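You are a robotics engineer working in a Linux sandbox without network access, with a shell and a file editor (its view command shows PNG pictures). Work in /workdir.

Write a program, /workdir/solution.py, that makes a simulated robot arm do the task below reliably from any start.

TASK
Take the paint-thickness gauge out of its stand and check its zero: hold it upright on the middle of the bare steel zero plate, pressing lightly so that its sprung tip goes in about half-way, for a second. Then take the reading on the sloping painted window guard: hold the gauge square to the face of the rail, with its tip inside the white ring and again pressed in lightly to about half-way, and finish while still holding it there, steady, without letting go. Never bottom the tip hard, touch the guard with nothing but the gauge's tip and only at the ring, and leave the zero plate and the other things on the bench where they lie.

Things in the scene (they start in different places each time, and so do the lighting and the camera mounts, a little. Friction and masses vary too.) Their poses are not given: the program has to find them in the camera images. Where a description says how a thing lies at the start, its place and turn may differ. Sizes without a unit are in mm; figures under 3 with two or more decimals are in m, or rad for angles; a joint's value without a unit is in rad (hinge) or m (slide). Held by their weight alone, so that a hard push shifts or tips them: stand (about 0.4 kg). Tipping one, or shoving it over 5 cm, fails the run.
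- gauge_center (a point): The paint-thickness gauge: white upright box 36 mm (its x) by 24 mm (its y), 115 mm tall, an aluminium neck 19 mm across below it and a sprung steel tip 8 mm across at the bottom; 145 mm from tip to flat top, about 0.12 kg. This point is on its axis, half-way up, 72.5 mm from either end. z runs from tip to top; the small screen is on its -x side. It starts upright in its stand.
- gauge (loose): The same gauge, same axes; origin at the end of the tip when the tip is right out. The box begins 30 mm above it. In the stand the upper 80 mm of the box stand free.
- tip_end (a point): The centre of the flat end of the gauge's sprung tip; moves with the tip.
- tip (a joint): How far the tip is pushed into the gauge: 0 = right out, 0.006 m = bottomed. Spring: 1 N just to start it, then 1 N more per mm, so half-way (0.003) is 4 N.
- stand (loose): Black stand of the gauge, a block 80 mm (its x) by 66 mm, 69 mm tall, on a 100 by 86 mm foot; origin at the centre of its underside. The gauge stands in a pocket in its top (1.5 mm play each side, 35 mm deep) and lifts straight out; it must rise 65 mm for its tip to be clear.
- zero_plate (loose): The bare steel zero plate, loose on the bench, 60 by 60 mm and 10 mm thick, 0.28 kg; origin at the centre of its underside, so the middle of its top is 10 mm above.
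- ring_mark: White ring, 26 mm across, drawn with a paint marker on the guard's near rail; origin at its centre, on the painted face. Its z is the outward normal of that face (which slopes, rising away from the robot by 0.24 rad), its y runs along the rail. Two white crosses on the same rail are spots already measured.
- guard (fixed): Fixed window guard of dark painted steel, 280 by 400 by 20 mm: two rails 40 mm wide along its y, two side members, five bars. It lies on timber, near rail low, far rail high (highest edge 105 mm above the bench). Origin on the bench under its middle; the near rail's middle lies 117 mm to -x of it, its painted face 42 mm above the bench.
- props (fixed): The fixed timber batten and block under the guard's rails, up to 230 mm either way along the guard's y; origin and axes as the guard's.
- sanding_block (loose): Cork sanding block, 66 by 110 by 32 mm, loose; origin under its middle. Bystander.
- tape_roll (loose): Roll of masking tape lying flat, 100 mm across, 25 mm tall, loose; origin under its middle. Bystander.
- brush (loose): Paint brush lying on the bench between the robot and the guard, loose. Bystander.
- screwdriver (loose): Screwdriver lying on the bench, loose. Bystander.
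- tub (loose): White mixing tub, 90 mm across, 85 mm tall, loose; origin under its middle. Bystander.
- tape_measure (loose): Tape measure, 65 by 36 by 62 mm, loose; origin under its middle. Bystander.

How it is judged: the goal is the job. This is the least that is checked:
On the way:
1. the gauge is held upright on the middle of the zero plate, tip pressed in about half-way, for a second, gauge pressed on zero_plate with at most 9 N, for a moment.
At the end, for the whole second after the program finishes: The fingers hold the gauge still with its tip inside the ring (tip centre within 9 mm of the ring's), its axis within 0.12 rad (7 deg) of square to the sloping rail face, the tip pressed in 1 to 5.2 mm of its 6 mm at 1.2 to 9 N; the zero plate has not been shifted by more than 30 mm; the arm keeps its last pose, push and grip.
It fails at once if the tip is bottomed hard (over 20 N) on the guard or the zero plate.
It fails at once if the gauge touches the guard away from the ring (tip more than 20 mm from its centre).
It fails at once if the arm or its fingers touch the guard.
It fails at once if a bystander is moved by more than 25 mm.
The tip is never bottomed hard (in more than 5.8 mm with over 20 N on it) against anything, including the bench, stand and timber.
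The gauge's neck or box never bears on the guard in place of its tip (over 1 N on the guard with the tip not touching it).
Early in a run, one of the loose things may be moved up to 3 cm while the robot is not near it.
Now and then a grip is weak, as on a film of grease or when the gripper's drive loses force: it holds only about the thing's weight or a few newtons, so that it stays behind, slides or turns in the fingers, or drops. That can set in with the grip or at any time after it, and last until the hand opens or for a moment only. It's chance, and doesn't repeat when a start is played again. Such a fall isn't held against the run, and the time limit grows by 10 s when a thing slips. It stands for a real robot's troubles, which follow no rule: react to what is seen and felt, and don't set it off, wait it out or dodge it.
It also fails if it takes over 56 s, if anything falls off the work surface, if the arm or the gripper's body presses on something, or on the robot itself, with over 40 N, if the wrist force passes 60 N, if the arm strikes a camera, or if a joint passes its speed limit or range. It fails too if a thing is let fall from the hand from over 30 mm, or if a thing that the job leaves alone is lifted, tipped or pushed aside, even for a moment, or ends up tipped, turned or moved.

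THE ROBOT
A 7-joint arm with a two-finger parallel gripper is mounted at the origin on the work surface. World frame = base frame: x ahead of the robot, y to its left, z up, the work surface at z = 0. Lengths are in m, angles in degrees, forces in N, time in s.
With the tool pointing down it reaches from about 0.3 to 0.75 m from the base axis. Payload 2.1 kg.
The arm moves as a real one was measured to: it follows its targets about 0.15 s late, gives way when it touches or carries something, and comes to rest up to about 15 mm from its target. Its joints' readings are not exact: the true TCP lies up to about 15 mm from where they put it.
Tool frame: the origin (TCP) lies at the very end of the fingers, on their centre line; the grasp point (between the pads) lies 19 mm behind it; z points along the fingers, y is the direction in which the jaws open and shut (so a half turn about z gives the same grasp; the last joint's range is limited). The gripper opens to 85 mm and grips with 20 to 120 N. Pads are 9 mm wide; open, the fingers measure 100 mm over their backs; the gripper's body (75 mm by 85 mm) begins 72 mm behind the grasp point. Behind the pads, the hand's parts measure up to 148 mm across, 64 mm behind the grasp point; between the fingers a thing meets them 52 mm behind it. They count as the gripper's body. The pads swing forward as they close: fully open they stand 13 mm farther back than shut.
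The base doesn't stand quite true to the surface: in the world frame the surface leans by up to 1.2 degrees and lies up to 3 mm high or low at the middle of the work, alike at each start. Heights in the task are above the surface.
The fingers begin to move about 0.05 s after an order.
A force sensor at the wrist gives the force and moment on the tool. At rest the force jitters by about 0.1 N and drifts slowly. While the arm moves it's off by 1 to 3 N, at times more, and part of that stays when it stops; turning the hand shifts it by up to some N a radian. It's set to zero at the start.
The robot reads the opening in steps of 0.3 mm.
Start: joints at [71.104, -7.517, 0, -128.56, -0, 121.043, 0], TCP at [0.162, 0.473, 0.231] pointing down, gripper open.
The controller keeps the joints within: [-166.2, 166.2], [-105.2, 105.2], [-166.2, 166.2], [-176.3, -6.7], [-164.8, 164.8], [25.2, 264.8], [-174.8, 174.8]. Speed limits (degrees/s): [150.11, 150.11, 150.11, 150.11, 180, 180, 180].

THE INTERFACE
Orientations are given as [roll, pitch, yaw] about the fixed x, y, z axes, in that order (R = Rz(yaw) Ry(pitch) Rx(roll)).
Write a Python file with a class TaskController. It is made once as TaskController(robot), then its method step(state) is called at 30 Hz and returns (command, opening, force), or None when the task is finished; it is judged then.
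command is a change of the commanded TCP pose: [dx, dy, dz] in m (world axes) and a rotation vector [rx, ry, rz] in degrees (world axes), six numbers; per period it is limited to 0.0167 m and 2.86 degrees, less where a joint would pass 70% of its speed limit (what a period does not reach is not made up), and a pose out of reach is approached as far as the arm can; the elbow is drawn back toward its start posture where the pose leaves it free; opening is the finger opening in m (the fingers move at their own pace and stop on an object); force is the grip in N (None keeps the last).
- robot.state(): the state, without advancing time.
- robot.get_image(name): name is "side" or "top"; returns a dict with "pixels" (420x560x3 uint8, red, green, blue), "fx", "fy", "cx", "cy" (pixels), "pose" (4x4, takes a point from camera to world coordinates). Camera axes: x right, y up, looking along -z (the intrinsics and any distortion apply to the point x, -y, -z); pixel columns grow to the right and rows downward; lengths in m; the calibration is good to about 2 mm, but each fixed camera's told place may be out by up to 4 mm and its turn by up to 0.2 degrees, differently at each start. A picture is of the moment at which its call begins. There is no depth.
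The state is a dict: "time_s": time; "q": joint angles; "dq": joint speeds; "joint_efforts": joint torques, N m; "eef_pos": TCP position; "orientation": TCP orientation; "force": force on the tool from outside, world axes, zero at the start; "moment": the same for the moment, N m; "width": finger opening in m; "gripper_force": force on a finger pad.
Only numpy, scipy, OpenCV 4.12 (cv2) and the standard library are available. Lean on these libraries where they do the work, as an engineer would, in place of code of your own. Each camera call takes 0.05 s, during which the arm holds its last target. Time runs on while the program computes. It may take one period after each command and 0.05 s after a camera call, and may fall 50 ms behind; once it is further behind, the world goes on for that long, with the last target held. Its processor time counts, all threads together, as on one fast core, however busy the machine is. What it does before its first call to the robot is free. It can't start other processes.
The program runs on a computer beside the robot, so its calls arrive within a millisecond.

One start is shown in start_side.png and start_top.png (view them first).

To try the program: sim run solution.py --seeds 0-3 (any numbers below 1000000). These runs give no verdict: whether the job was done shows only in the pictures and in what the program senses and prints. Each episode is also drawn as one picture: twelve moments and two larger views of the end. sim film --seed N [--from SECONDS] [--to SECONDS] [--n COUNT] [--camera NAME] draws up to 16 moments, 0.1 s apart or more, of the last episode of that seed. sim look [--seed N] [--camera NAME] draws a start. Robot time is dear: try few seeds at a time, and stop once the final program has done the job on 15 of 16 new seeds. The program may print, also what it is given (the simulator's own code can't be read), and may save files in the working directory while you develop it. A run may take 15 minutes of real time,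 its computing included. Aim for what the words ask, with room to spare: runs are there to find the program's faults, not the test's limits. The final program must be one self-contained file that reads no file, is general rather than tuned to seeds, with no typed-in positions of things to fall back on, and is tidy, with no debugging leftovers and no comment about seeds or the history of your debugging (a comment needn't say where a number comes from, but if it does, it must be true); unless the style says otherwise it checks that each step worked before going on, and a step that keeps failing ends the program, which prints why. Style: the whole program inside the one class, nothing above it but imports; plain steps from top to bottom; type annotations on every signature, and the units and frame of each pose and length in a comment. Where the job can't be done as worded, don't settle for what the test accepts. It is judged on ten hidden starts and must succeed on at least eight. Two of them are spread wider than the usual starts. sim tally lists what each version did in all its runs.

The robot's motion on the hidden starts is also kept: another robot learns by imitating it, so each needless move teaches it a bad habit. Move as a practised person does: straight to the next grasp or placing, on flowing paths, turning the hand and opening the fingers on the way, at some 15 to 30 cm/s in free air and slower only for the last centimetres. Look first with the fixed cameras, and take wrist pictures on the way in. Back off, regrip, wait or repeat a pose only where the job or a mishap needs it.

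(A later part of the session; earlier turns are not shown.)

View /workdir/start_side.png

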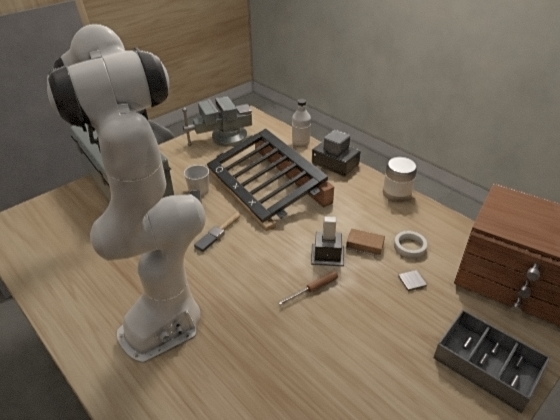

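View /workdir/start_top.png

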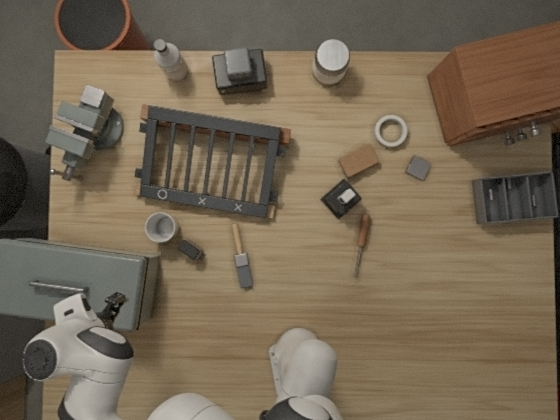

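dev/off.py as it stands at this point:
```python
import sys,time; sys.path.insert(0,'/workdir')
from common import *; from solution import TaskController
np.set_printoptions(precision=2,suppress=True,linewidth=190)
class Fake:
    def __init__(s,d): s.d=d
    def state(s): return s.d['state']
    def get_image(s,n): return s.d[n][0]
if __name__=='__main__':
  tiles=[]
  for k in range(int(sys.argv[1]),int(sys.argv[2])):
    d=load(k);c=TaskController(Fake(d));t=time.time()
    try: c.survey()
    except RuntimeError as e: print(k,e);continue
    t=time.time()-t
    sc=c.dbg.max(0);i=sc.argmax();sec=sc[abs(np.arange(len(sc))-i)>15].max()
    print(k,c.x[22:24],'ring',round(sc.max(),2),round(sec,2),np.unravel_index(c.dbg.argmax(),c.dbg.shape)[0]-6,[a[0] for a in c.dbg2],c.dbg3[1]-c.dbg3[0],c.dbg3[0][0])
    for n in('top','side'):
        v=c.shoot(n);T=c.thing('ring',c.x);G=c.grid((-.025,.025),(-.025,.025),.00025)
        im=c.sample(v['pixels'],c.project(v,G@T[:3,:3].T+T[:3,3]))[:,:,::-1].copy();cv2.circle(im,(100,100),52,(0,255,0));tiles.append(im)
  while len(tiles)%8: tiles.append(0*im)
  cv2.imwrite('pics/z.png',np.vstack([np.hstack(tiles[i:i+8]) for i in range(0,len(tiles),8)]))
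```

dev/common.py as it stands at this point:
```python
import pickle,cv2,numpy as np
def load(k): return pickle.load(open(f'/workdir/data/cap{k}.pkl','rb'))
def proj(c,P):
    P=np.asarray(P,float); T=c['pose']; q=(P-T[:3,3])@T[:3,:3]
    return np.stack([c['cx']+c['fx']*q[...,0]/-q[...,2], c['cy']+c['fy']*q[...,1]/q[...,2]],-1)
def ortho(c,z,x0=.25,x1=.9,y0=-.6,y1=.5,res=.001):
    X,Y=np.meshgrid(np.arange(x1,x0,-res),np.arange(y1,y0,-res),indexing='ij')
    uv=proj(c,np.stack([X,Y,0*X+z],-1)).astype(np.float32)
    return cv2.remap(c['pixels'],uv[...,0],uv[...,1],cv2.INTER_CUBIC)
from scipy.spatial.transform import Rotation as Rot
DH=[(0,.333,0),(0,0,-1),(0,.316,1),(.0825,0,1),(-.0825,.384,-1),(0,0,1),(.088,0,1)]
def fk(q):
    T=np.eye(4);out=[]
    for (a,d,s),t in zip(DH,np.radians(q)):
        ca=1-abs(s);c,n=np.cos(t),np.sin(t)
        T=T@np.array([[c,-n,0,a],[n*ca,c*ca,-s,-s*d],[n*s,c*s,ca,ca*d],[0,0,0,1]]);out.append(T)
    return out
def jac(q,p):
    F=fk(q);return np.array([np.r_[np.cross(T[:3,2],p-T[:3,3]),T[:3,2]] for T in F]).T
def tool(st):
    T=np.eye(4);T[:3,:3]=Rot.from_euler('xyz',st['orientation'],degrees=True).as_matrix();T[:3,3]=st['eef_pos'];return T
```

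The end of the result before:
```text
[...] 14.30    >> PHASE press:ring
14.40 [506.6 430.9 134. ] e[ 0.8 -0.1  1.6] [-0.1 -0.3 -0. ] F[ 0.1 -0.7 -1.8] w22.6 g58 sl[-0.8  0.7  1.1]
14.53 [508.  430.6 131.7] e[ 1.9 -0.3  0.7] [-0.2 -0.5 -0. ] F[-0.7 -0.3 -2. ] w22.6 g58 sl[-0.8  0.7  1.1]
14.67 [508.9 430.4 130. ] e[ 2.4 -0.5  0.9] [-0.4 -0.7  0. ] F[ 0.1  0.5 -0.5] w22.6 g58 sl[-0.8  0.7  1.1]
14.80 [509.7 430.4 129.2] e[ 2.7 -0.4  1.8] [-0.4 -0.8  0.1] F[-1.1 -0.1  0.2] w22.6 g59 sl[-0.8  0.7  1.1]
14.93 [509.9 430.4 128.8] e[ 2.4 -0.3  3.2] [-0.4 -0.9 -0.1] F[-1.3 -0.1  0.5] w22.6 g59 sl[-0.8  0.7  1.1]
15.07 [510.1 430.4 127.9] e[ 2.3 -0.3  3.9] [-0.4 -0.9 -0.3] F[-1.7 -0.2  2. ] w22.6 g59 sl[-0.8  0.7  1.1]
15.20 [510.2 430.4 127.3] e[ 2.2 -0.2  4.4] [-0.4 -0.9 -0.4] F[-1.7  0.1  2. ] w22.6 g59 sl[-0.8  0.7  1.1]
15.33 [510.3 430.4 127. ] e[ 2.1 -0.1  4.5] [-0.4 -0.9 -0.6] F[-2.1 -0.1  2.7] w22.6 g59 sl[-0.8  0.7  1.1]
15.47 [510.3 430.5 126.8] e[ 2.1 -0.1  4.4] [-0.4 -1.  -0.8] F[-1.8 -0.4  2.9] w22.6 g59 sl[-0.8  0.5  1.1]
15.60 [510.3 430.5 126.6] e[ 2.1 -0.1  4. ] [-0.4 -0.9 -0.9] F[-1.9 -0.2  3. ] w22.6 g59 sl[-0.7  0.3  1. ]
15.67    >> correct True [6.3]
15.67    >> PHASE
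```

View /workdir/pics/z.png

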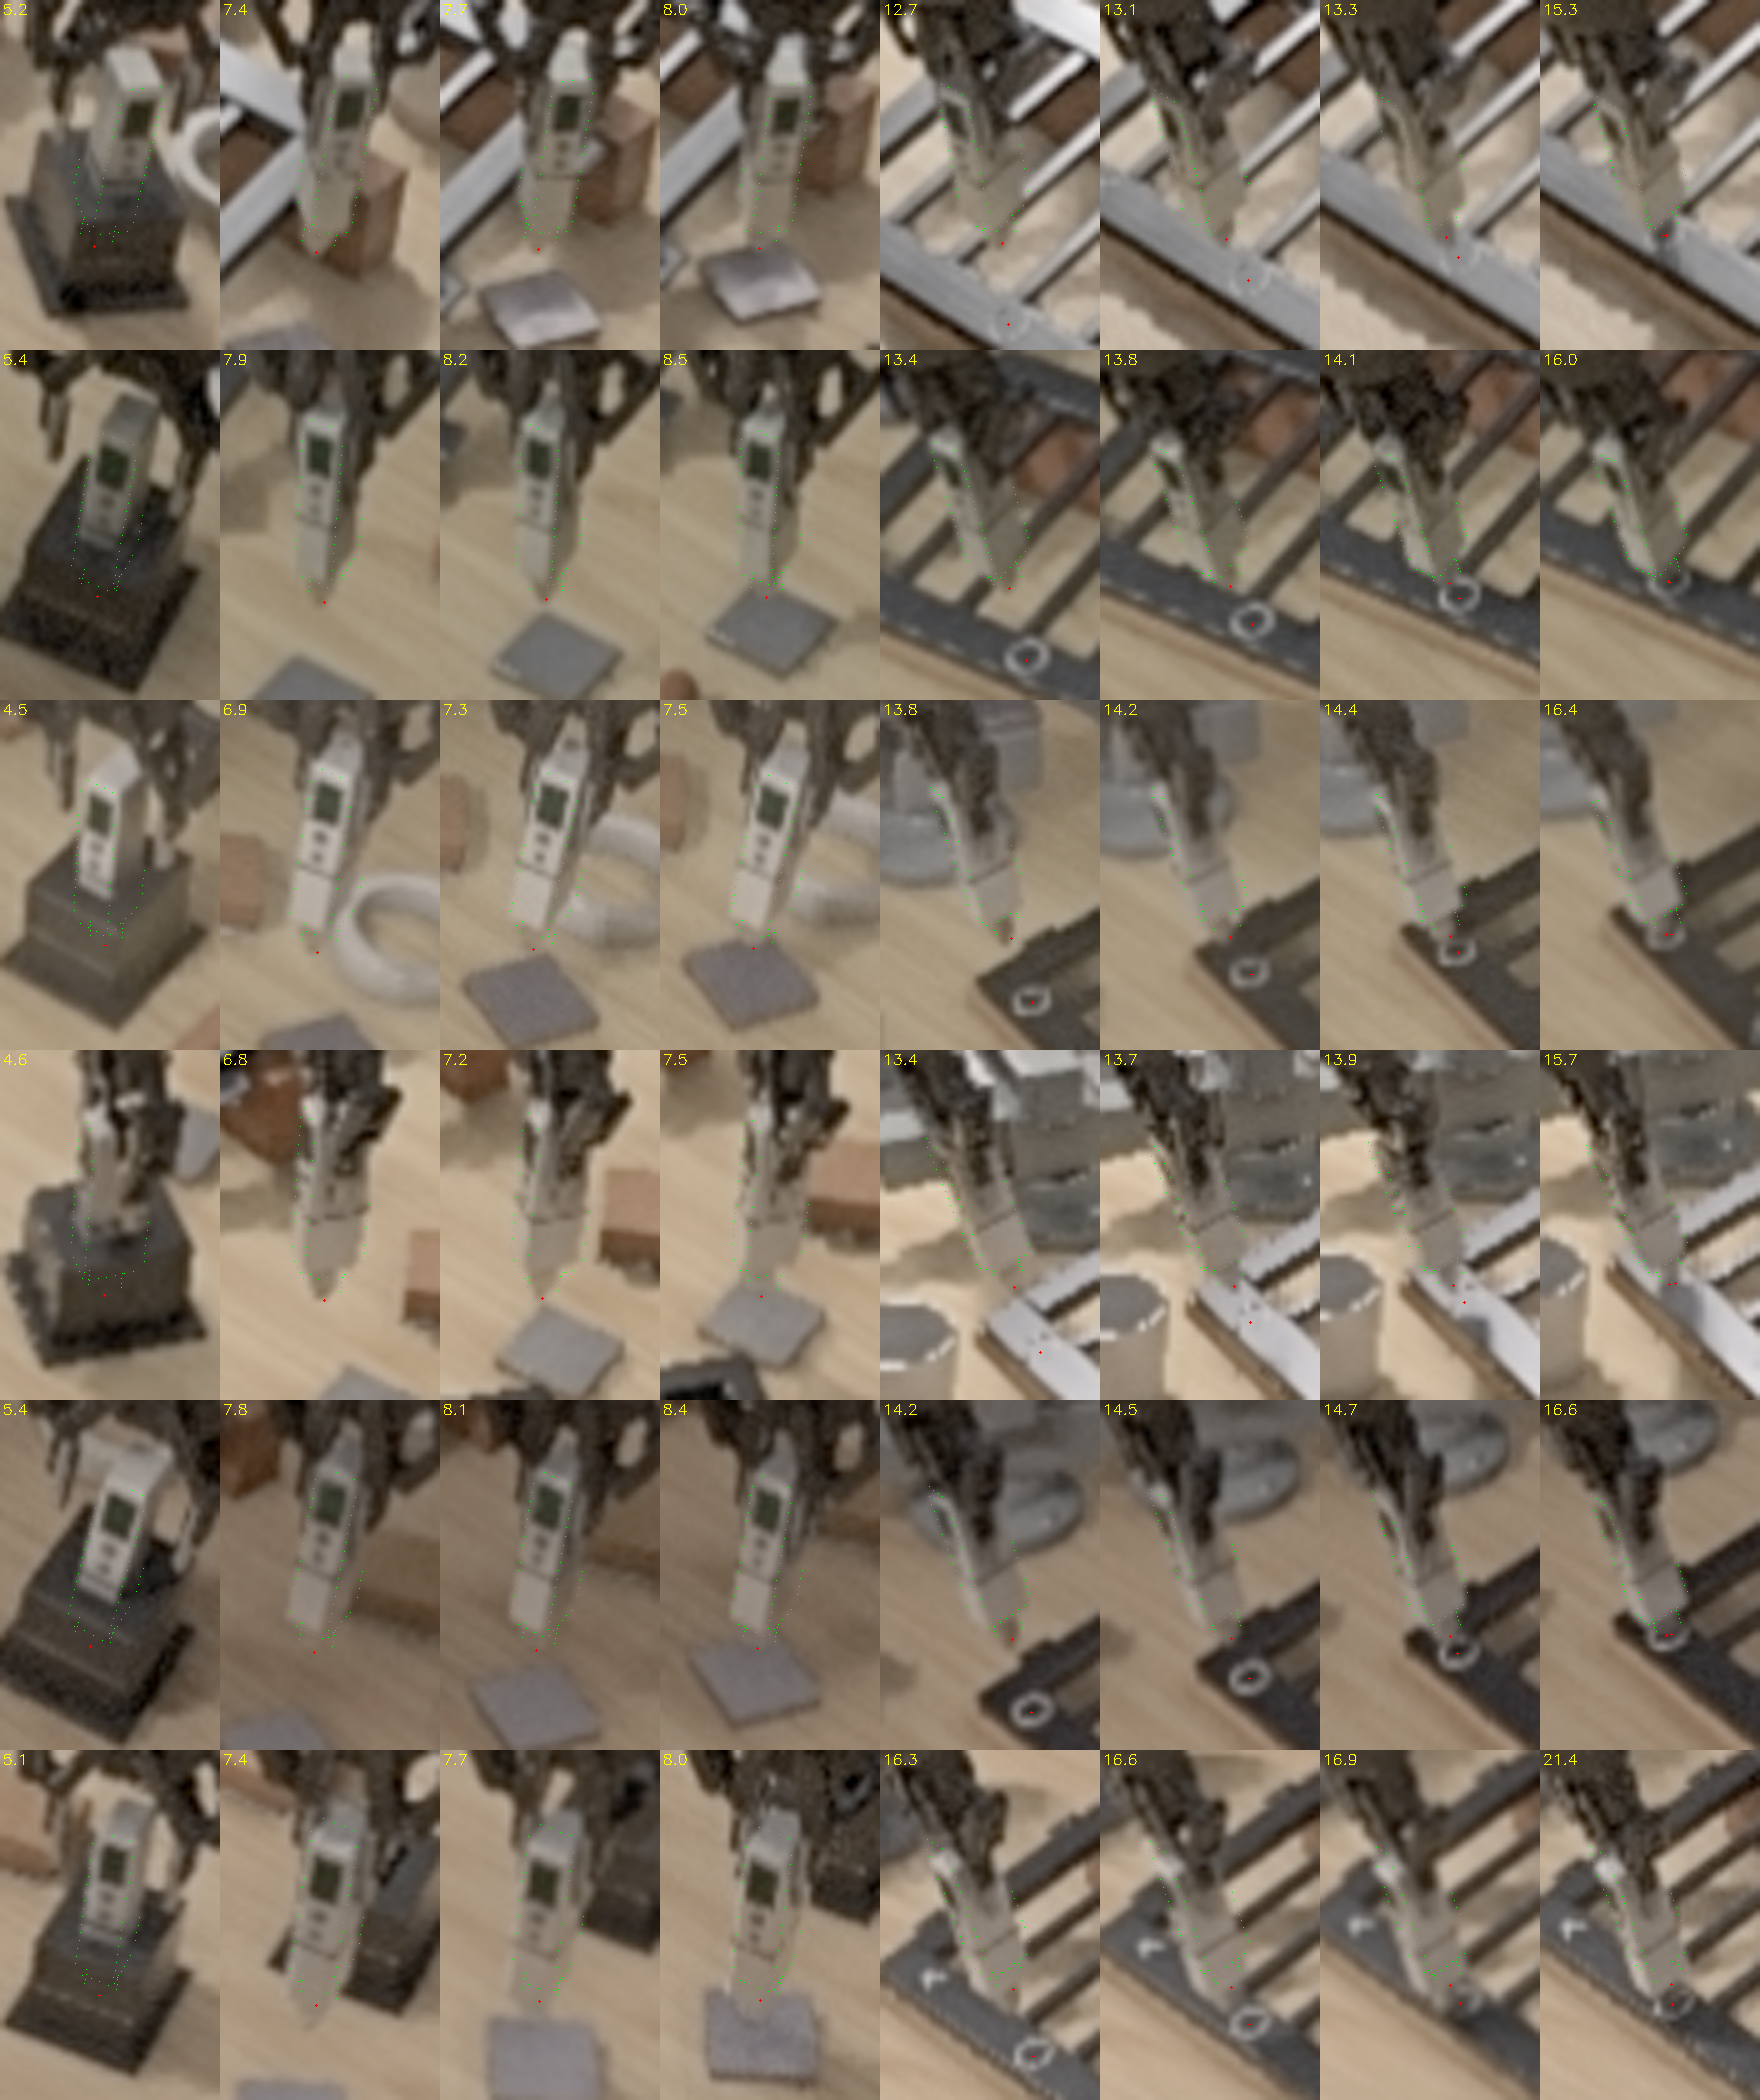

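```bash
cd /workdir; cat > dev/face.py <<'E'
from off import *
c=TaskController(Fake(load(0)));acc={0:[],1:[]}
for k in range(6):
    d=pickle.load(open(f'data/run{k}.pkl','rb'));x=d['log'][-3]['x']
    for v in d['views']:
        if v['name']!='side' or v['t']<6 or v['phase']=='end':continue
        G=c.gauge(v['q'],v['x']);e=(v['pose'][:3,3]-G[:3,3])@G[:3,:3];e/=np.linalg.norm(e[:2])
        Z,U=np.meshgrid(np.arange(.16,-.01,-.00025),np.arange(-.03,.03,.00025),indexing='ij')
        for f,P in((0,np.stack([0*U-.018,U,Z],-1)),(1,np.stack([U,0*U-.012,Z],-1))):
            if e[f]<-.75:
                im=c.sample(v['pixels'],c.project(v,P@G[:3,:3].T+G[:3,3])).astype(float);acc[f].append(im/im[420:480,100:140].mean()*170)
out=[]
for f in acc:
    m=np.clip(np.mean(acc[f],0),0,255).astype(np.uint8)[:,:,::-1].copy();p=m[:,104:136].mean((1,2))
    print(f,len(acc[f]),[(round(160-i/4),int(p[i])) for i in range(40,560,8)])
    out.append(m)
print([(round(i/4-30),int(out[0][130:170,i].mean())) for i in range(60,180,8)])
cv2.imwrite('pics/z.png',np.hstack(out))
E
python3 dev/face.py
cat > dev/ba3.py <<'E'
from off import *
import glob
from scipy.optimize import approx_fprime
np.set_printoptions(precision=2,suppress=True,linewidth=190)
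for k in range(int(sys.argv[1]),int(sys.argv[2])):
    d=pickle.load(open(f'data/run{k}.pkl','rb'));x=d['log'][-1]['x']
    print(k,x[:6]*1e3,x[19:22]*1e3,x[24:28],[e[3] for e in d['ev'] if e[1]=='correct' and len(e[3])==1])
E
python3 dev/ba3.py 0 7
```

View /workdir/pics/z.png

```text
0 15 [(150, 184), (148, 191), (146, 193), (144, 185), (142, 167), (140, 145), (138, 119), (136, 90), (134, 65), (132, 50), (130, 45), (128, 44), (126, 44), (124, 44), (122, 44), (120, 44), (118, 44), (116, 47), (114, 53), (112, 67), (110, 88), (108, 113), (106, 132), (104, 139), (102, 133), (100, 124), (98, 120), (96, 124), (94, 135), (92, 144), (90, 146), (88, 143), (86, 137), (84, 135), (82, 137), (80, 141), (78, 142), (76, 140), (74, 140), (72, 146), (70, 156), (68, 165), (66, 169), (64, 170), (62, 170), (60, 169), (58, 169), (56, 168), (54, 168), (52, 169), (50, 169), (48, 169), (46, 169), (44, 169), (42, 170), (40, 170), (38, 169), (36, 166), (34, 161), (32, 153), (30, 147), (28, 142), (26, 140), (24, 139), (22, 136)]
1 20 [(150, 91), (148, 95), (146, 97), (144, 95), (142, 91), (140, 86), (138, 81), (136, 76), (134, 73), (132, 72), (130, 73), (128, 74), (126, 73), (124, 68), (122, 63), (120, 59), (118, 57), (116, 55), (114, 53), (112, 53), (110, 53), (108, 54), (106, 58), (104, 64), (102, 73), (100, 84), (98, 94), (96, 102), (94, 110), (92, 117), (90, 121), (88, 124), (86, 127), (84, 129), (82, 131), (80, 133), (78, 133), (76, 130), (74, 127), (72, 129), (70, 135), (68, 147), (66, 159), (64, 166), (62, 168), (60, 168), (58, 169), (56, 169), (54, 169), (52, 169), (50, 169), (48, 169), (46, 169), (44, 169), (42, 169), (40, 170), (38, 170), (36, 170), (34, 170), (32, 168), (30, 165), (28, 162), (26, 161), (24, 161), (22, 162)]
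[(-15, 86), (-13, 97), (-11, 117), (-9, 122), (-7, 88), (-5, 55), (-3, 45), (-1, 44), (1, 43), (3, 45), (5, 52), (7, 76), (9, 110), (11, 138), (13, 127)]
0 [-0.28  0.19  6.08 -7.09 -3.23 -4.97] [-1.87 -3.78  1.35] [ 0.38 -0.3   0.51  0.07] [array([0.6]), array([2.8])]
1 [-0.81  1.05  5.79 -4.32 -3.45 -1.41] [-1.7  -8.06  2.23] [ 0.58 -0.18  0.46  0.04] [array([0.7]), array([2.2])]
2 [ 0.3   1.99  6.57 -8.67 -0.55 -4.12] [-2.54 -2.29  3.07] [ 0.48 -0.13  0.48  0.22] [array([1.]), array([3.])]
3 [-1.71  2.6   4.12 -8.49 -1.83 -2.56] [-1.96 -2.06  3.03] [ 0.59 -0.34  0.57  0.34] [array([-2.5]), array([4.])]
4 [ 0.83  3.06  6.17 -4.88 -2.95 -3.48] [-2.11 -2.69  3.6 ] [ 0.53 -0.18  0.53  0.43] [array([-0.2]), array([6.3])]
5 [ 0.41  1.1   6.22 -6.85 -1.79 -0.71] [-1.76 -3.12  4.21] [ 0.53 -0.24  0.5   0.33] [array([0.2]), array([3.5])]
6 [-1.73  1.04  6.78 -4.27 -2.66 -1.55] [-1.87 -3.4   0.83] [ 0.42 -0.35  0.54  0.23] [array([15.]), array([18.6])]
```

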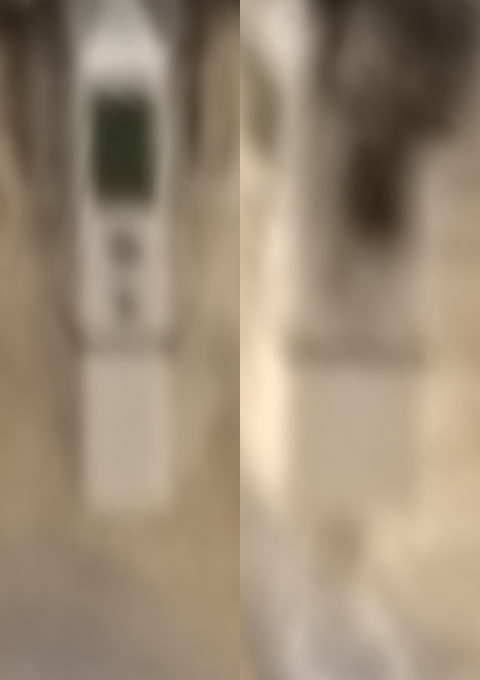

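```bash
cd /workdir; cat > dev/trk.py <<'E'
from off import *
np.set_printoptions(precision=1,suppress=True,linewidth=190)
c=TaskController(Fake(load(0)))
def prep(v,wood):
    col=cv2.transform(v['pixels'].astype(np.float32),np.array([[1/3,1/3,1/3],[1,0,-1]]))
    return dict(v,colour=cv2.transform(col,np.diag([1.,.6]/wood[v['name']])))
P=dict(cb=.07,cf=.07,sh=.65,wb=1.,seam=1.5,scr=1.,edge=1.)
def search(v,bg,G,slides,turns,lats,P):
    eye=(v['pose'][:3,3]-G[:3,3])@G[:3,:3];eye/=np.linalg.norm(eye[:2]);sg=np.sign(eye)
    zs=np.array([.036,.043,.05,.057,.064,.067,.073,.079])
    fx=np.array([[[sg[0]*.018,u,z] for u in(-.008,0,.008)] for z in zs]);fy=np.array([[[u,sg[1]*.012,z] for u in(-.014,0,.014)] for z in zs])
    scr=np.array([[[sg[0]*.018,u,z] for u in(-.004,0,.004)] for z in(.104,.114,.124,.134,.142)])
    pts=np.concatenate([fx,fy,scr])
    H=np.stack(np.meshgrid(slides,turns,lats,indexing='ij'),-1).reshape(-1,3)
    p=pts.reshape(-1,3)-[0,0,.104];cs,sn=np.cos(H[:,1:2]),np.sin(H[:,1:2]);z=p[:,2]+H[:,:1]
    L=np.stack([cs*p[:,0]+sn*z,p[:,1]+0*z,cs*z-sn*p[:,0]+.104],-1)
    uv=c.project(v,L@G[:3,:3].T+G[:3,3]+H[:,2,None,None]*v['pose'][:3,0])
    I=c.sample(v['colour'],uv).reshape(len(H),-1,3,2);B=c.sample(bg['colour'],uv).reshape(I.shape)
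    s=np.clip((I*B).sum(-1)/(B*B).sum(-1),P['sh'],1.05)[...,None]
    rb=((I-s*B)**2).sum(-1);rb=rb/(rb+P['cb']**2)
    sc=0;w=abs(eye[:2])*[24,36];w/=w.sum()
    for f in(0,1):
        F=I[:,8*f:8*f+5];m=F.mean((1,2),keepdims=True);rf=((F-m)**2).sum(-1);rf=rf/(rf+P['cf']**2)
        lum=I[:,8*f+5:8*f+8,:,0].mean(2)/m[:,0,:,0]
        seam=np.clip(np.minimum(lum[:,0],lum[:,2]+.08)-lum[:,1],0,.15)/.15*np.exp(-((lum[:,0]-1)/.2)**2)
        sc=sc+w[f]*(P['wb']*rb[:,8*f:8*f+5].mean((1,2))-rf.mean((1,2))+P['seam']*.3*seam)*np.clip((m[:,0,0,0]-.3)/.15,0,1)
    lum=I[:,16:,:,0].mean(2)/I[:,:5,:,0].mean((1,2))[:,None]
    sc=sc+P['scr']*w[0]*.5*np.clip(np.minimum(lum[:,0],lum[:,4])-lum[:,1:4].max(1),0,.4)/.4
    return H,sc
def data(runs):
    out=[]
    for k in runs:
        d=pickle.load(open(f'data/run{k}.pkl','rb'));bg=prep(d['views'][1],d['wood'])
        for v in d['views'][:-1]:
            if v['name']=='side' and v['t']>6: out.append((k,prep(v,d['wood']),bg,c.gauge(v['q'],v['x']),eye_y(v,c.gauge(v['q'],v['x']))))
    return out
def eye_y(v,G):
    e=(v['pose'][:3,3]-G[:3,3])@G[:3,:3];return e[1]/np.linalg.norm(e[:2])
if __name__=='__main__':
  for k,v,bg,G,ey in data(range(7)):
    t=time.time();H,sc=search(v,bg,G,np.arange(-.04,.013,.002),np.arange(-.4,.41,.04),np.array([-.002,0,.002]),P);t=time.time()-t
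    b=H[sc.argmax()];near=(abs(H[:,0])<.0031)&(abs(H[:,1])<.041);far=(abs(H[:,0]-b[0])>.008)|(abs(H[:,1]-b[1])>.15)
    print(k,'%.1f'%v['t'],'%.2f'%ey,b*[1e3,57.3,1e3],'best %.2f near %.2f far %.2f'%(sc.max(),sc[near].max(),sc[far].max()),'%.3f'%t)
E
python3 dev/trk.py
```

```text
0 7.1 -0.40 [ 2. -0. -2.] best 1.23 near 1.23 far 0.89 0.017
0 7.4 -0.41 [ 4.  -2.3  0. ] best 0.93 near 0.74 far 0.64 0.016
0 7.8 -0.43 [ 4.  -2.3  0. ] best 0.82 near 0.67 far 0.46 0.017
0 13.5 -0.91 [0.  2.3 2. ] best 0.61 near 0.61 far 0.36 0.017
0 13.9 -0.95 [ 0.  -2.3  2. ] best 0.75 near 0.75 far 0.32 0.016
0 14.2 -0.94 [0.  2.3 2. ] best 0.95 near 0.95 far 0.60 0.016
0 16.8 -0.94 [-2. -0.  0.] best 0.85 near 0.85 far 0.47 0.016
1 7.4 0.34 [ 0.  -4.6  0. ] best 1.18 near 1.18 far 0.90 0.016
1 7.7 0.32 [ 0.  -2.3  0. ] best 1.26 near 1.26 far 0.86 0.016
1 8.0 0.32 [-2.  -2.3  0. ] best 1.05 near 1.05 far 0.67 0.019
1 12.7 -0.74 [-4. -0. -2.] best 0.65 near 0.64 far 0.37 0.017
1 13.1 -0.82 [-4. -0.  0.] best 0.85 near 0.77 far 0.49 0.017
1 13.3 -0.82 [-4. -0. -2.] best 0.81 near 0.70 far 0.52 0.017
1 15.3 -0.82 [-4. -0. -2.] best 0.82 near 0.72 far 0.65 0.016
2 7.9 -0.42 [ 2.  -2.3 -2. ] best 0.72 near 0.72 far 0.37 0.016
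2 8.2 -0.44 [ 0.   2.3 -2. ] best 0.76 near 0.76 far 0.38 0.016
2 8.5 -0.44 [ 0.  -2.3 -2. ] best 0.75 near 0.75 far 0.39 0.016
2 13.4 -0.76 [ 0. -0.  0.] best 0.98 near 0.98 far 0.55 0.016
2 13.8 -0.77 [ 0. -0.  0.] best 0.84 near 0.84 far 0.36 0.017
2 14.1 -0.77 [-2. -0.  0.] best 0.58 near 0.58 far 0.21 0.015
2 16.0 -0.78 [ 2. -0.  0.] best 0.82 near 0.82 far 0.33 0.016
3 6.9 -0.36 [ 2. -0. -2.] best 0.93 near 0.93 far 0.51 0.016
3 7.3 -0.32 [ 2. -0. -2.] best 1.01 near 1.01 far 0.51 0.016
3 7.5 -0.32 [ 4.  -2.3 -2. ] best 1.04 near 1.04 far 0.64 0.016
3 13.8 -0.95 [-4. -0. -2.] best 0.80 near 0.75 far 0.56 0.015
3 14.2 -0.95 [-4.   2.3 -2. ] best 0.84 near 0.77 far 0.68 0.015
3 14.4 -0.95 [-4.   2.3 -2. ] best 1.00 near 0.95 far 0.76 0.016
3 16.4 -0.96 [0.  4.6 0. ] best 0.92 near 0.91 far 0.64 0.016
4 6.8 -0.93 [ 4. -0. -2.] best 0.64 near 0.62 far 0.44 0.015
4 7.2 -0.89 [ 4. -0. -2.] best 0.66 near 0.48 far 0.49 0.015
4 7.5 -0.90 [ 2. -0. -2.] best 0.77 near 0.77 far 0.47 0.015
4 13.4 -0.96 [-2. -0.  2.] best 1.01 near 1.01 far 0.62 0.016
4 13.7 -0.96 [-2. -0.  0.] best 0.78 near 0.78 far 0.56 0.016
4 13.9 -0.96 [-2. -0.  0.] best 0.58 near 0.58 far 0.24 0.015
4 15.7 -0.97 [-2. -0. -2.] best 0.85 near 0.85 far 0.59 0.015
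5 7.8 -0.35 [ 0. -0. -2.] best 1.26 near 1.26 far 0.81 0.015
5 8.1 -0.37 [ 0.  -2.3 -2. ] best 1.06 near 1.06 far 0.68 0.015
5 8.4 -0.38 [ 0.  -2.3 -2. ] best 1.19 near 1.19 far 0.67 0.015
5 14.2 -0.91 [-4. -0.  0.] best 0.84 near 0.74 far 0.72 0.015
5 14.5 -0.92 [-4. -0. -2.] best 0.79 near 0.68 far 0.59 0.015
5 14.7 -0.92 [-6. -0. -2.] best 0.92 near 0.84 far 0.63 0.015
5 16.6 -0.92 [-4. -0. -2.] best 0.81 near 0.77 far 0.63 0.015
6 7.4 -0.27 [-18.   -2.3  -2. ] best 1.00 near 0.59 far 0.82 0.015
6 7.7 -0.29 [-16.   -2.3  -2. ] best 1.08 near 0.34 far 0.67 0.015
6 8.0 -0.30 [-18.   -2.3  -2. ] best 0.78 near 0.23 far 0.36 0.015
6 16.3 -0.90 [-22.    2.3  -2. ] best 0.90 near 0.30 far 0.51 0.015
6 16.6 -0.90 [-22.    2.3  -2. ] best 0.89 near 0.52 far 0.61 0.015
6 16.9 -0.90 [-22.    2.3  -2. ] best 0.92 near 0.50 far 0.55 0.015
6 21.4 -0.90 [-22.    2.3   0. ] best 0.89 near 0.42 far 0.54 0.015
/workdir/dev/trk.py:19: RuntimeWarning: invalid value encountered in divide
  s=np.clip((I*B).sum(-1)/(B*B).sum(-1),P['sh'],1.05)[...,None]
```

```bash
cd /workdir; cat > dev/ba4.py <<'E'
from trk import *
np.seterr(all='ignore')
obs=[]
def raw(v): return dict(fx=v['fx'],fy=v['fy'],cx=v['cx'],cy=v['cy'],pose=v['told'])
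for i,k in enumerate(map(int,sys.argv[1:])):
    d=pickle.load(open(f'data/run{k}.pkl','rb'));V=[prep(v,d['wood']) for v in d['views']]
    for v in V: v['light']=v['colour'][...,0].copy()
    c.yaw=d['yaw'];cur=[]
    def sight(view,model,fitted,noise,axes=2):
        obs.append((i,view['name'],model.__name__,view['q'],raw(view),c.project(view,fitted[:3,3])))
    c.sight=sight
    for j,f in enumerate((c.find_stand,c.find_plate,c.find_ring)):
        fits=f(V[0],V[1])
        for v,(T,s) in zip(V,fits):
            if s>.25: obs.append((i,v['name'],j,fits[0][0][:3,3]*[1,1,0]+[0,0,.042*(j==2)],raw(v),c.project(v,T[:3,3])))
    for v in V[2:-1]:
        c.x=v['x'];c.sight_wrist(v)
        if v['name']=='side' and v['t']>6:
            G=c.gauge(v['q'],c.x);H,sc=search(v,V[1],G,np.arange(-.008,.0081,.001),np.array([0.]),np.arange(-.005,.0051,.001),P)
            b=np.average(H,0,np.exp((sc-sc.max())/.04))
            obs.append((i,'side','gauge',v['q'],raw(v),c.project(v,G[:3,3]+G[:3,2]*(.06+b[0])+b[2]*v['pose'][:3,0])))
    L=d['log']
    for a,b in zip(L,L[1:]):
        if a['phase']!=b['phase']:
            if a['phase']=='pick' and 'carry' in b['phase']: obs.append((i,'t','grasp',np.radians(b['q']),c.thing('stand',b['x']),None))
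            if a['phase'].startswith('press'): obs.append((i,'t',a['phase'][6:],np.radians(b['q']),c.thing(a['phase'][6:],b['x']),None))
pickle.dump(obs,open('data/obs2.pkl','wb'))
E
python3 dev/ba4.py 0 1 2 3 4 5
cat > dev/ba5.py <<'E'
from common import *
from scipy.optimize import approx_fprime
np.set_printoptions(precision=2,suppress=True,linewidth=190)
obs=pickle.load(open('data/obs2.pkl','rb'));NR=max(o[0] for o in obs)+1
base={(o[0],o[2]):o[3] for o in obs if o[2] in(0,1,2)}
names=dict(cap=3,bench=3,joints=7,pp=4,f=2,k1=2,tilt=3,seam=2,ring=1,depth=1,sag=2);sl={};G=0
for n,m in names.items(): sl[n]=slice(G,G+m);G+=m
Rn=7+12+6+3
def h(x,o):
    g={n:x[s] for n,s in sl.items()};r=x[G:];i,n,kind,d,c,z=o
    def thing(j):
        p=base[i,j];return p+np.r_[r[19+2*j:21+2*j],g['bench']@[1,p[0]-.5,p[1]]+g['ring'][0]*(j==2)]
    def arm(q,loc,six=False):
        q=q+r[:7]+g['joints'];F=fk(np.degrees(q));reach=np.hypot(*F[-1][:2,3])-.5;q=q+np.array([0,g['sag'][0],0,g['sag'][1],0,0,0])*reach
        if six:q[6]=0
        p=(fk(np.degrees(q))[-1]@np.r_[loc,1])[:3];return p+np.cross(np.r_[g['tilt'][:2],0],p)+[0,0,g['tilt'][2]]
    gp=lambda hh:arm(d,r[25:28]+[0,0,.2984+.085-hh])
    if n=='t':
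        if kind=='grasp': return c[:3,:3].T@(gp(.05)-thing(0)-[0,0,.054])/[.0012,.003,.0007]
        j=1+(kind=='ring');return np.array([(c[:3,2]@(gp(0)-thing(j))-.01*(j==1)+.003+g['depth'][0])/.0006])
    k=int(n=='side');e=r[7+6*k:13+6*k];T=c['pose'].copy();T[:3,3]+=e[:3];T[:3,:3]=Rot.from_rotvec(e[3:]).as_matrix()@T[:3,:3]
    p=thing(kind) if kind in(0,1,2) else arm(d,g['cap']+[0,0,-.07],1) if kind=='cap' else arm(d,[0,0,.14]) if kind=='collar' else gp(.06+g['seam'][0])+g['seam'][1]*T[:3,0]
    q=(p-T[:3,3])@T[:3,:3];u=q[:2]/q[2]*[-1,1];u=u*(1+g['k1'][k]*(u@u)+g['f'][k])*c['fx']+[c['cx'],c['cy']]+g['pp'][2*k:2*k+2]
    out=(u-z)/{'collar':.4,'gauge':.4}.get(kind,.25)
    return out[:1] if kind=='collar' else out
A=[];b=[];lab=[]
for o in obs:
    x0=np.zeros(G+Rn);J=np.atleast_2d(approx_fprime(x0,h,1e-6,o));row=np.zeros((len(J),G+Rn*NR));row[:,:G]=J[:,:G];row[:,G+Rn*o[0]:G+Rn*(o[0]+1)]=J[:,G:]
    A.append(row);b.append(-h(x0,o));lab+=[(o[1],o[2],j) for j in range(len(J))]
A0=np.vstack(A);b=np.hstack(b)
def solve(on,sj=.003,verbose=False):
    pr=dict(cap=.01,bench=[.003,.012,.012],joints=.005,pp=1,f=.005,k1=.05,tilt=[.012,.012,.003],seam=.002,ring=.002,depth=.001,sag=.02)
    sg=np.zeros(G)+1e-8
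    for n in ['cap','bench','joints','seam','depth']+on: sg[sl[n]]=pr[n]
    sig=np.r_[sg,np.tile(np.r_[[sj]*7,([.0023]*3+[.0017]*3)*2,[.05]*6,.01,.0003,.01],NR)]
    A=A0*sig;H=A.T@A+np.eye(len(sig));u=np.linalg.solve(H,A.T@b);x=u*sig;r=A@u-b;sd=np.sqrt(np.diag(np.linalg.inv(H)))*sig
    print(on,sj,'-2logL',(r@r+u@u+np.linalg.slogdet(H)[1]).round(1))
    if verbose:
        for n in ['cap','bench','joints','seam','depth']+on: print('   ',n,x[sl[n]]*1e3,sd[sl[n]]*1e3)
        print('   ',{k:round(float(np.sqrt(np.mean([a*a for a,l in zip(r,lab) if l==k]))),2) for k in sorted(set(lab),key=str)})
solve([],verbose=True)
for n in('pp','f','k1','tilt','ring','sag'): solve([n])
solve(['tilt'],verbose=True);solve(['k1','pp','f'],verbose=True);solve(['pp','f','k1','tilt','ring','sag'],verbose=True)
for sj in(.001,.002,.004): solve(['tilt','k1','pp'],sj)
E
python3 dev/ba5.py
```

```text
[] 0.003 -2logL 932.1
    cap [-0.66  0.36 -2.03] [0.43 0.62 0.75]
    bench [-3.27 -9.91  8.28] [0.95 2.71 0.64]
    joints [-0.26  2.58  6.83 -5.47 10.77 -6.2   0.  ] [1.72 1.46 1.89 1.66 3.1  2.37 5.  ]
    seam [0.99 0.18] [0.62 0.48]
    depth [0.08] [0.37]
    {('side', 'cap', 0): 1.15, ('side', 'cap', 1): 0.67, ('side', 'collar', 0): 0.83, ('side', 'gauge', 0): 0.41, ('side', 'gauge', 1): 0.47, ('side', 0, 0): 0.39, ('side', 0, 1): 0.87, ('side', 1, 0): 0.79, ('side', 1, 1): 1.04, ('side', 2, 0): 0.71, ('side', 2, 1): 0.85, ('t', 'grasp', 0): 0.44, ('t', 'grasp', 1): 0.51, ('t', 'grasp', 2): 0.33, ('t', 'plate', 0): 0.31, ('t', 'ring', 0): 0.51, ('top', 'cap', 0): 0.42, ('top', 'cap', 1): 0.41, ('top', 0, 0): 0.42, ('top', 0, 1): 0.56, ('top', 1, 0): 0.8, ('top', 1, 1): 0.77, ('top', 2, 0): 0.34, ('top', 2, 1): 0.65}
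['pp'] 0.003 -2logL 938.7
['f'] 0.003 -2logL 937.1
['k1'] 0.003 -2logL 940.4
['tilt'] 0.003 -2logL 941.0
['ring'] 0.003 -2logL 933.2
['sag'] 0.003 -2logL 933.1
['tilt'] 0.003 -2logL 941.0
    cap [-0.94  0.2  -1.53] [0.48 0.64 0.96]
    bench [ -2.28 -10.25   8.88] [1.19 2.72 0.91]
    joints [-0.44  1.76  7.12 -5.88 11.36 -6.56  0.  ] [1.78 1.69 1.92 1.73 3.13 2.43 5.  ]
    seam [0.91 0.35] [0.63 0.51]
    depth [0.08] [0.37]
    tilt [0.54 1.37 1.69] [0.73 1.38 1.3 ]
    {('side', 'cap', 0): 1.12, ('side', 'cap', 1): 0.65, ('side', 'collar', 0): 0.82, ('side', 'gauge', 0): 0.39, ('side', 'gauge', 1): 0.47, ('side', 0, 0): 0.4, ('side', 0, 1): 0.86, ('side', 1, 0): 0.78, ('side', 1, 1): 1.05, ('side', 2, 0): 0.7, ('side', 2, 1): 0.83, ('t', 'grasp', 0): 0.42, ('t', 'grasp', 1): 0.55, ('t', 'grasp', 2): 0.37, ('t', 'plate', 0): 0.36, ('t', 'ring', 0): 0.53, ('top', 'cap', 0): 0.43, ('top', 'cap', 1): 0.45, ('top', 0, 0): 0.41, ('top', 0, 1): 0.6, ('top', 1, 0): 0.81, ('top', 1, 1): 0.77, ('top', 2, 0): 0.34, ('top', 2, 1): 0.63}
['k1', 'pp', 'f'] 0.003 -2logL 950.7
    cap [-0.6   0.26 -2.  ] [0.51 0.64 0.79]
    bench [-3.46 -9.89  8.26] [1.15 2.74 0.66]
    joints [-0.5   2.54  6.84 -5.9  11.08 -5.72  0.  ] [1.78 1.5  1.92 1.8  3.2  2.54 5.  ]
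    seam [0.92 0.23] [0.66 0.5 ]
    depth [0.09] [0.37]
    k1 [-4.39 -1.58] [4.31 9.17]
    pp [-356.12 -207.81  -94.   -208.83] [426.62 434.6  416.31 439.17]
    f [ 1.21 -0.27] [1.83 1.56]
    {('side', 'cap', 0): 1.14, ('side', 'cap', 1): 0.67, ('side', 'collar', 0): 0.83, ('side', 'gauge', 0): 0.4, ('side', 'gauge', 1): 0.48, ('side', 0, 0): 0.36, ('side', 0, 1): 0.89, ('side', 1, 0): 0.81, ('side', 1, 1): 1.03, ('side', 2, 0): 0.73, ('side', 2, 1): 0.86, ('t', 'grasp', 0): 0.45, ('t', 'grasp', 1): 0.53, ('t', 'grasp', 2): 0.34, ('t', 'plate', 0): 0.31, ('t', 'ring', 0): 0.51, ('top', 'cap', 0): 0.38, ('top', 'cap', 1): 0.4, ('top', 0, 0): 0.44, ('top', 0, 1): 0.56, ('top', 1, 0): 0.79, ('top', 1, 1): 0.79, ('top', 2, 0): 0.37, ('top', 2, 1): 0.64}
['pp', 'f', 'k1', 'tilt', 'ring', 'sag'] 0.003 -2logL 960.6
    cap [-0.59  0.24 -1.05] [0.61 0.68 1.02]
    bench [ -1.91 -11.28   7.31] [1.79 2.93 1.63]
    joints [ 0.51  0.18  6.23 -7.36 11.44 -5.4   0.  ] [1.93 1.89 2.   2.   3.26 2.68 5.  ]
    seam [0.9  0.28] [0.68 0.53]
    depth [0.03] [0.37]
    pp [-226.59 -198.76  -44.09  167.48] [430.22 455.87 444.04 495.07]
    f [ 0.51 -0.33] [2.17 1.88]
    k1 [-4.83 -0.25] [4.6  9.31]
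    tilt [0.21 1.1  2.27] [0.87 1.57 1.62]
    ring [0.86] [0.72]
    sag [ 2.83 -5.73] [5.42 6.2 ]
    {('side', 'cap', 0): 1.1, ('side', 'cap', 1): 0.66, ('side', 'collar', 0): 0.82, ('side', 'gauge', 0): 0.39, ('side', 'gauge', 1): 0.47, ('side', 0, 0): 0.35, ('side', 0, 1): 0.9, ('side', 1, 0): 0.8, ('side', 1, 1): 0.99, ('side', 2, 0): 0.72, ('side', 2, 1): 0.8, ('t', 'grasp', 0): 0.33, ('t', 'grasp', 1): 0.56, ('t', 'grasp', 2): 0.24, ('t', 'plate', 0): 0.31, ('t', 'ring', 0): 0.45, ('top', 'cap', 0): 0.41, ('top', 'cap', 1): 0.41, ('top', 0, 0): 0.42, ('top', 0, 1): 0.59, ('top', 1, 0): 0.74, ('top', 1, 1): 0.81, ('top', 2, 0): 0.37, ('top', 2, 1): 0.62}
['tilt', 'k1', 'pp'] 0.001 -2logL 943.0
['tilt', 'k1', 'pp'] 0.002 -2logL 947.2
['tilt', 'k1', 'pp'] 0.004 -2logL 962.2
```

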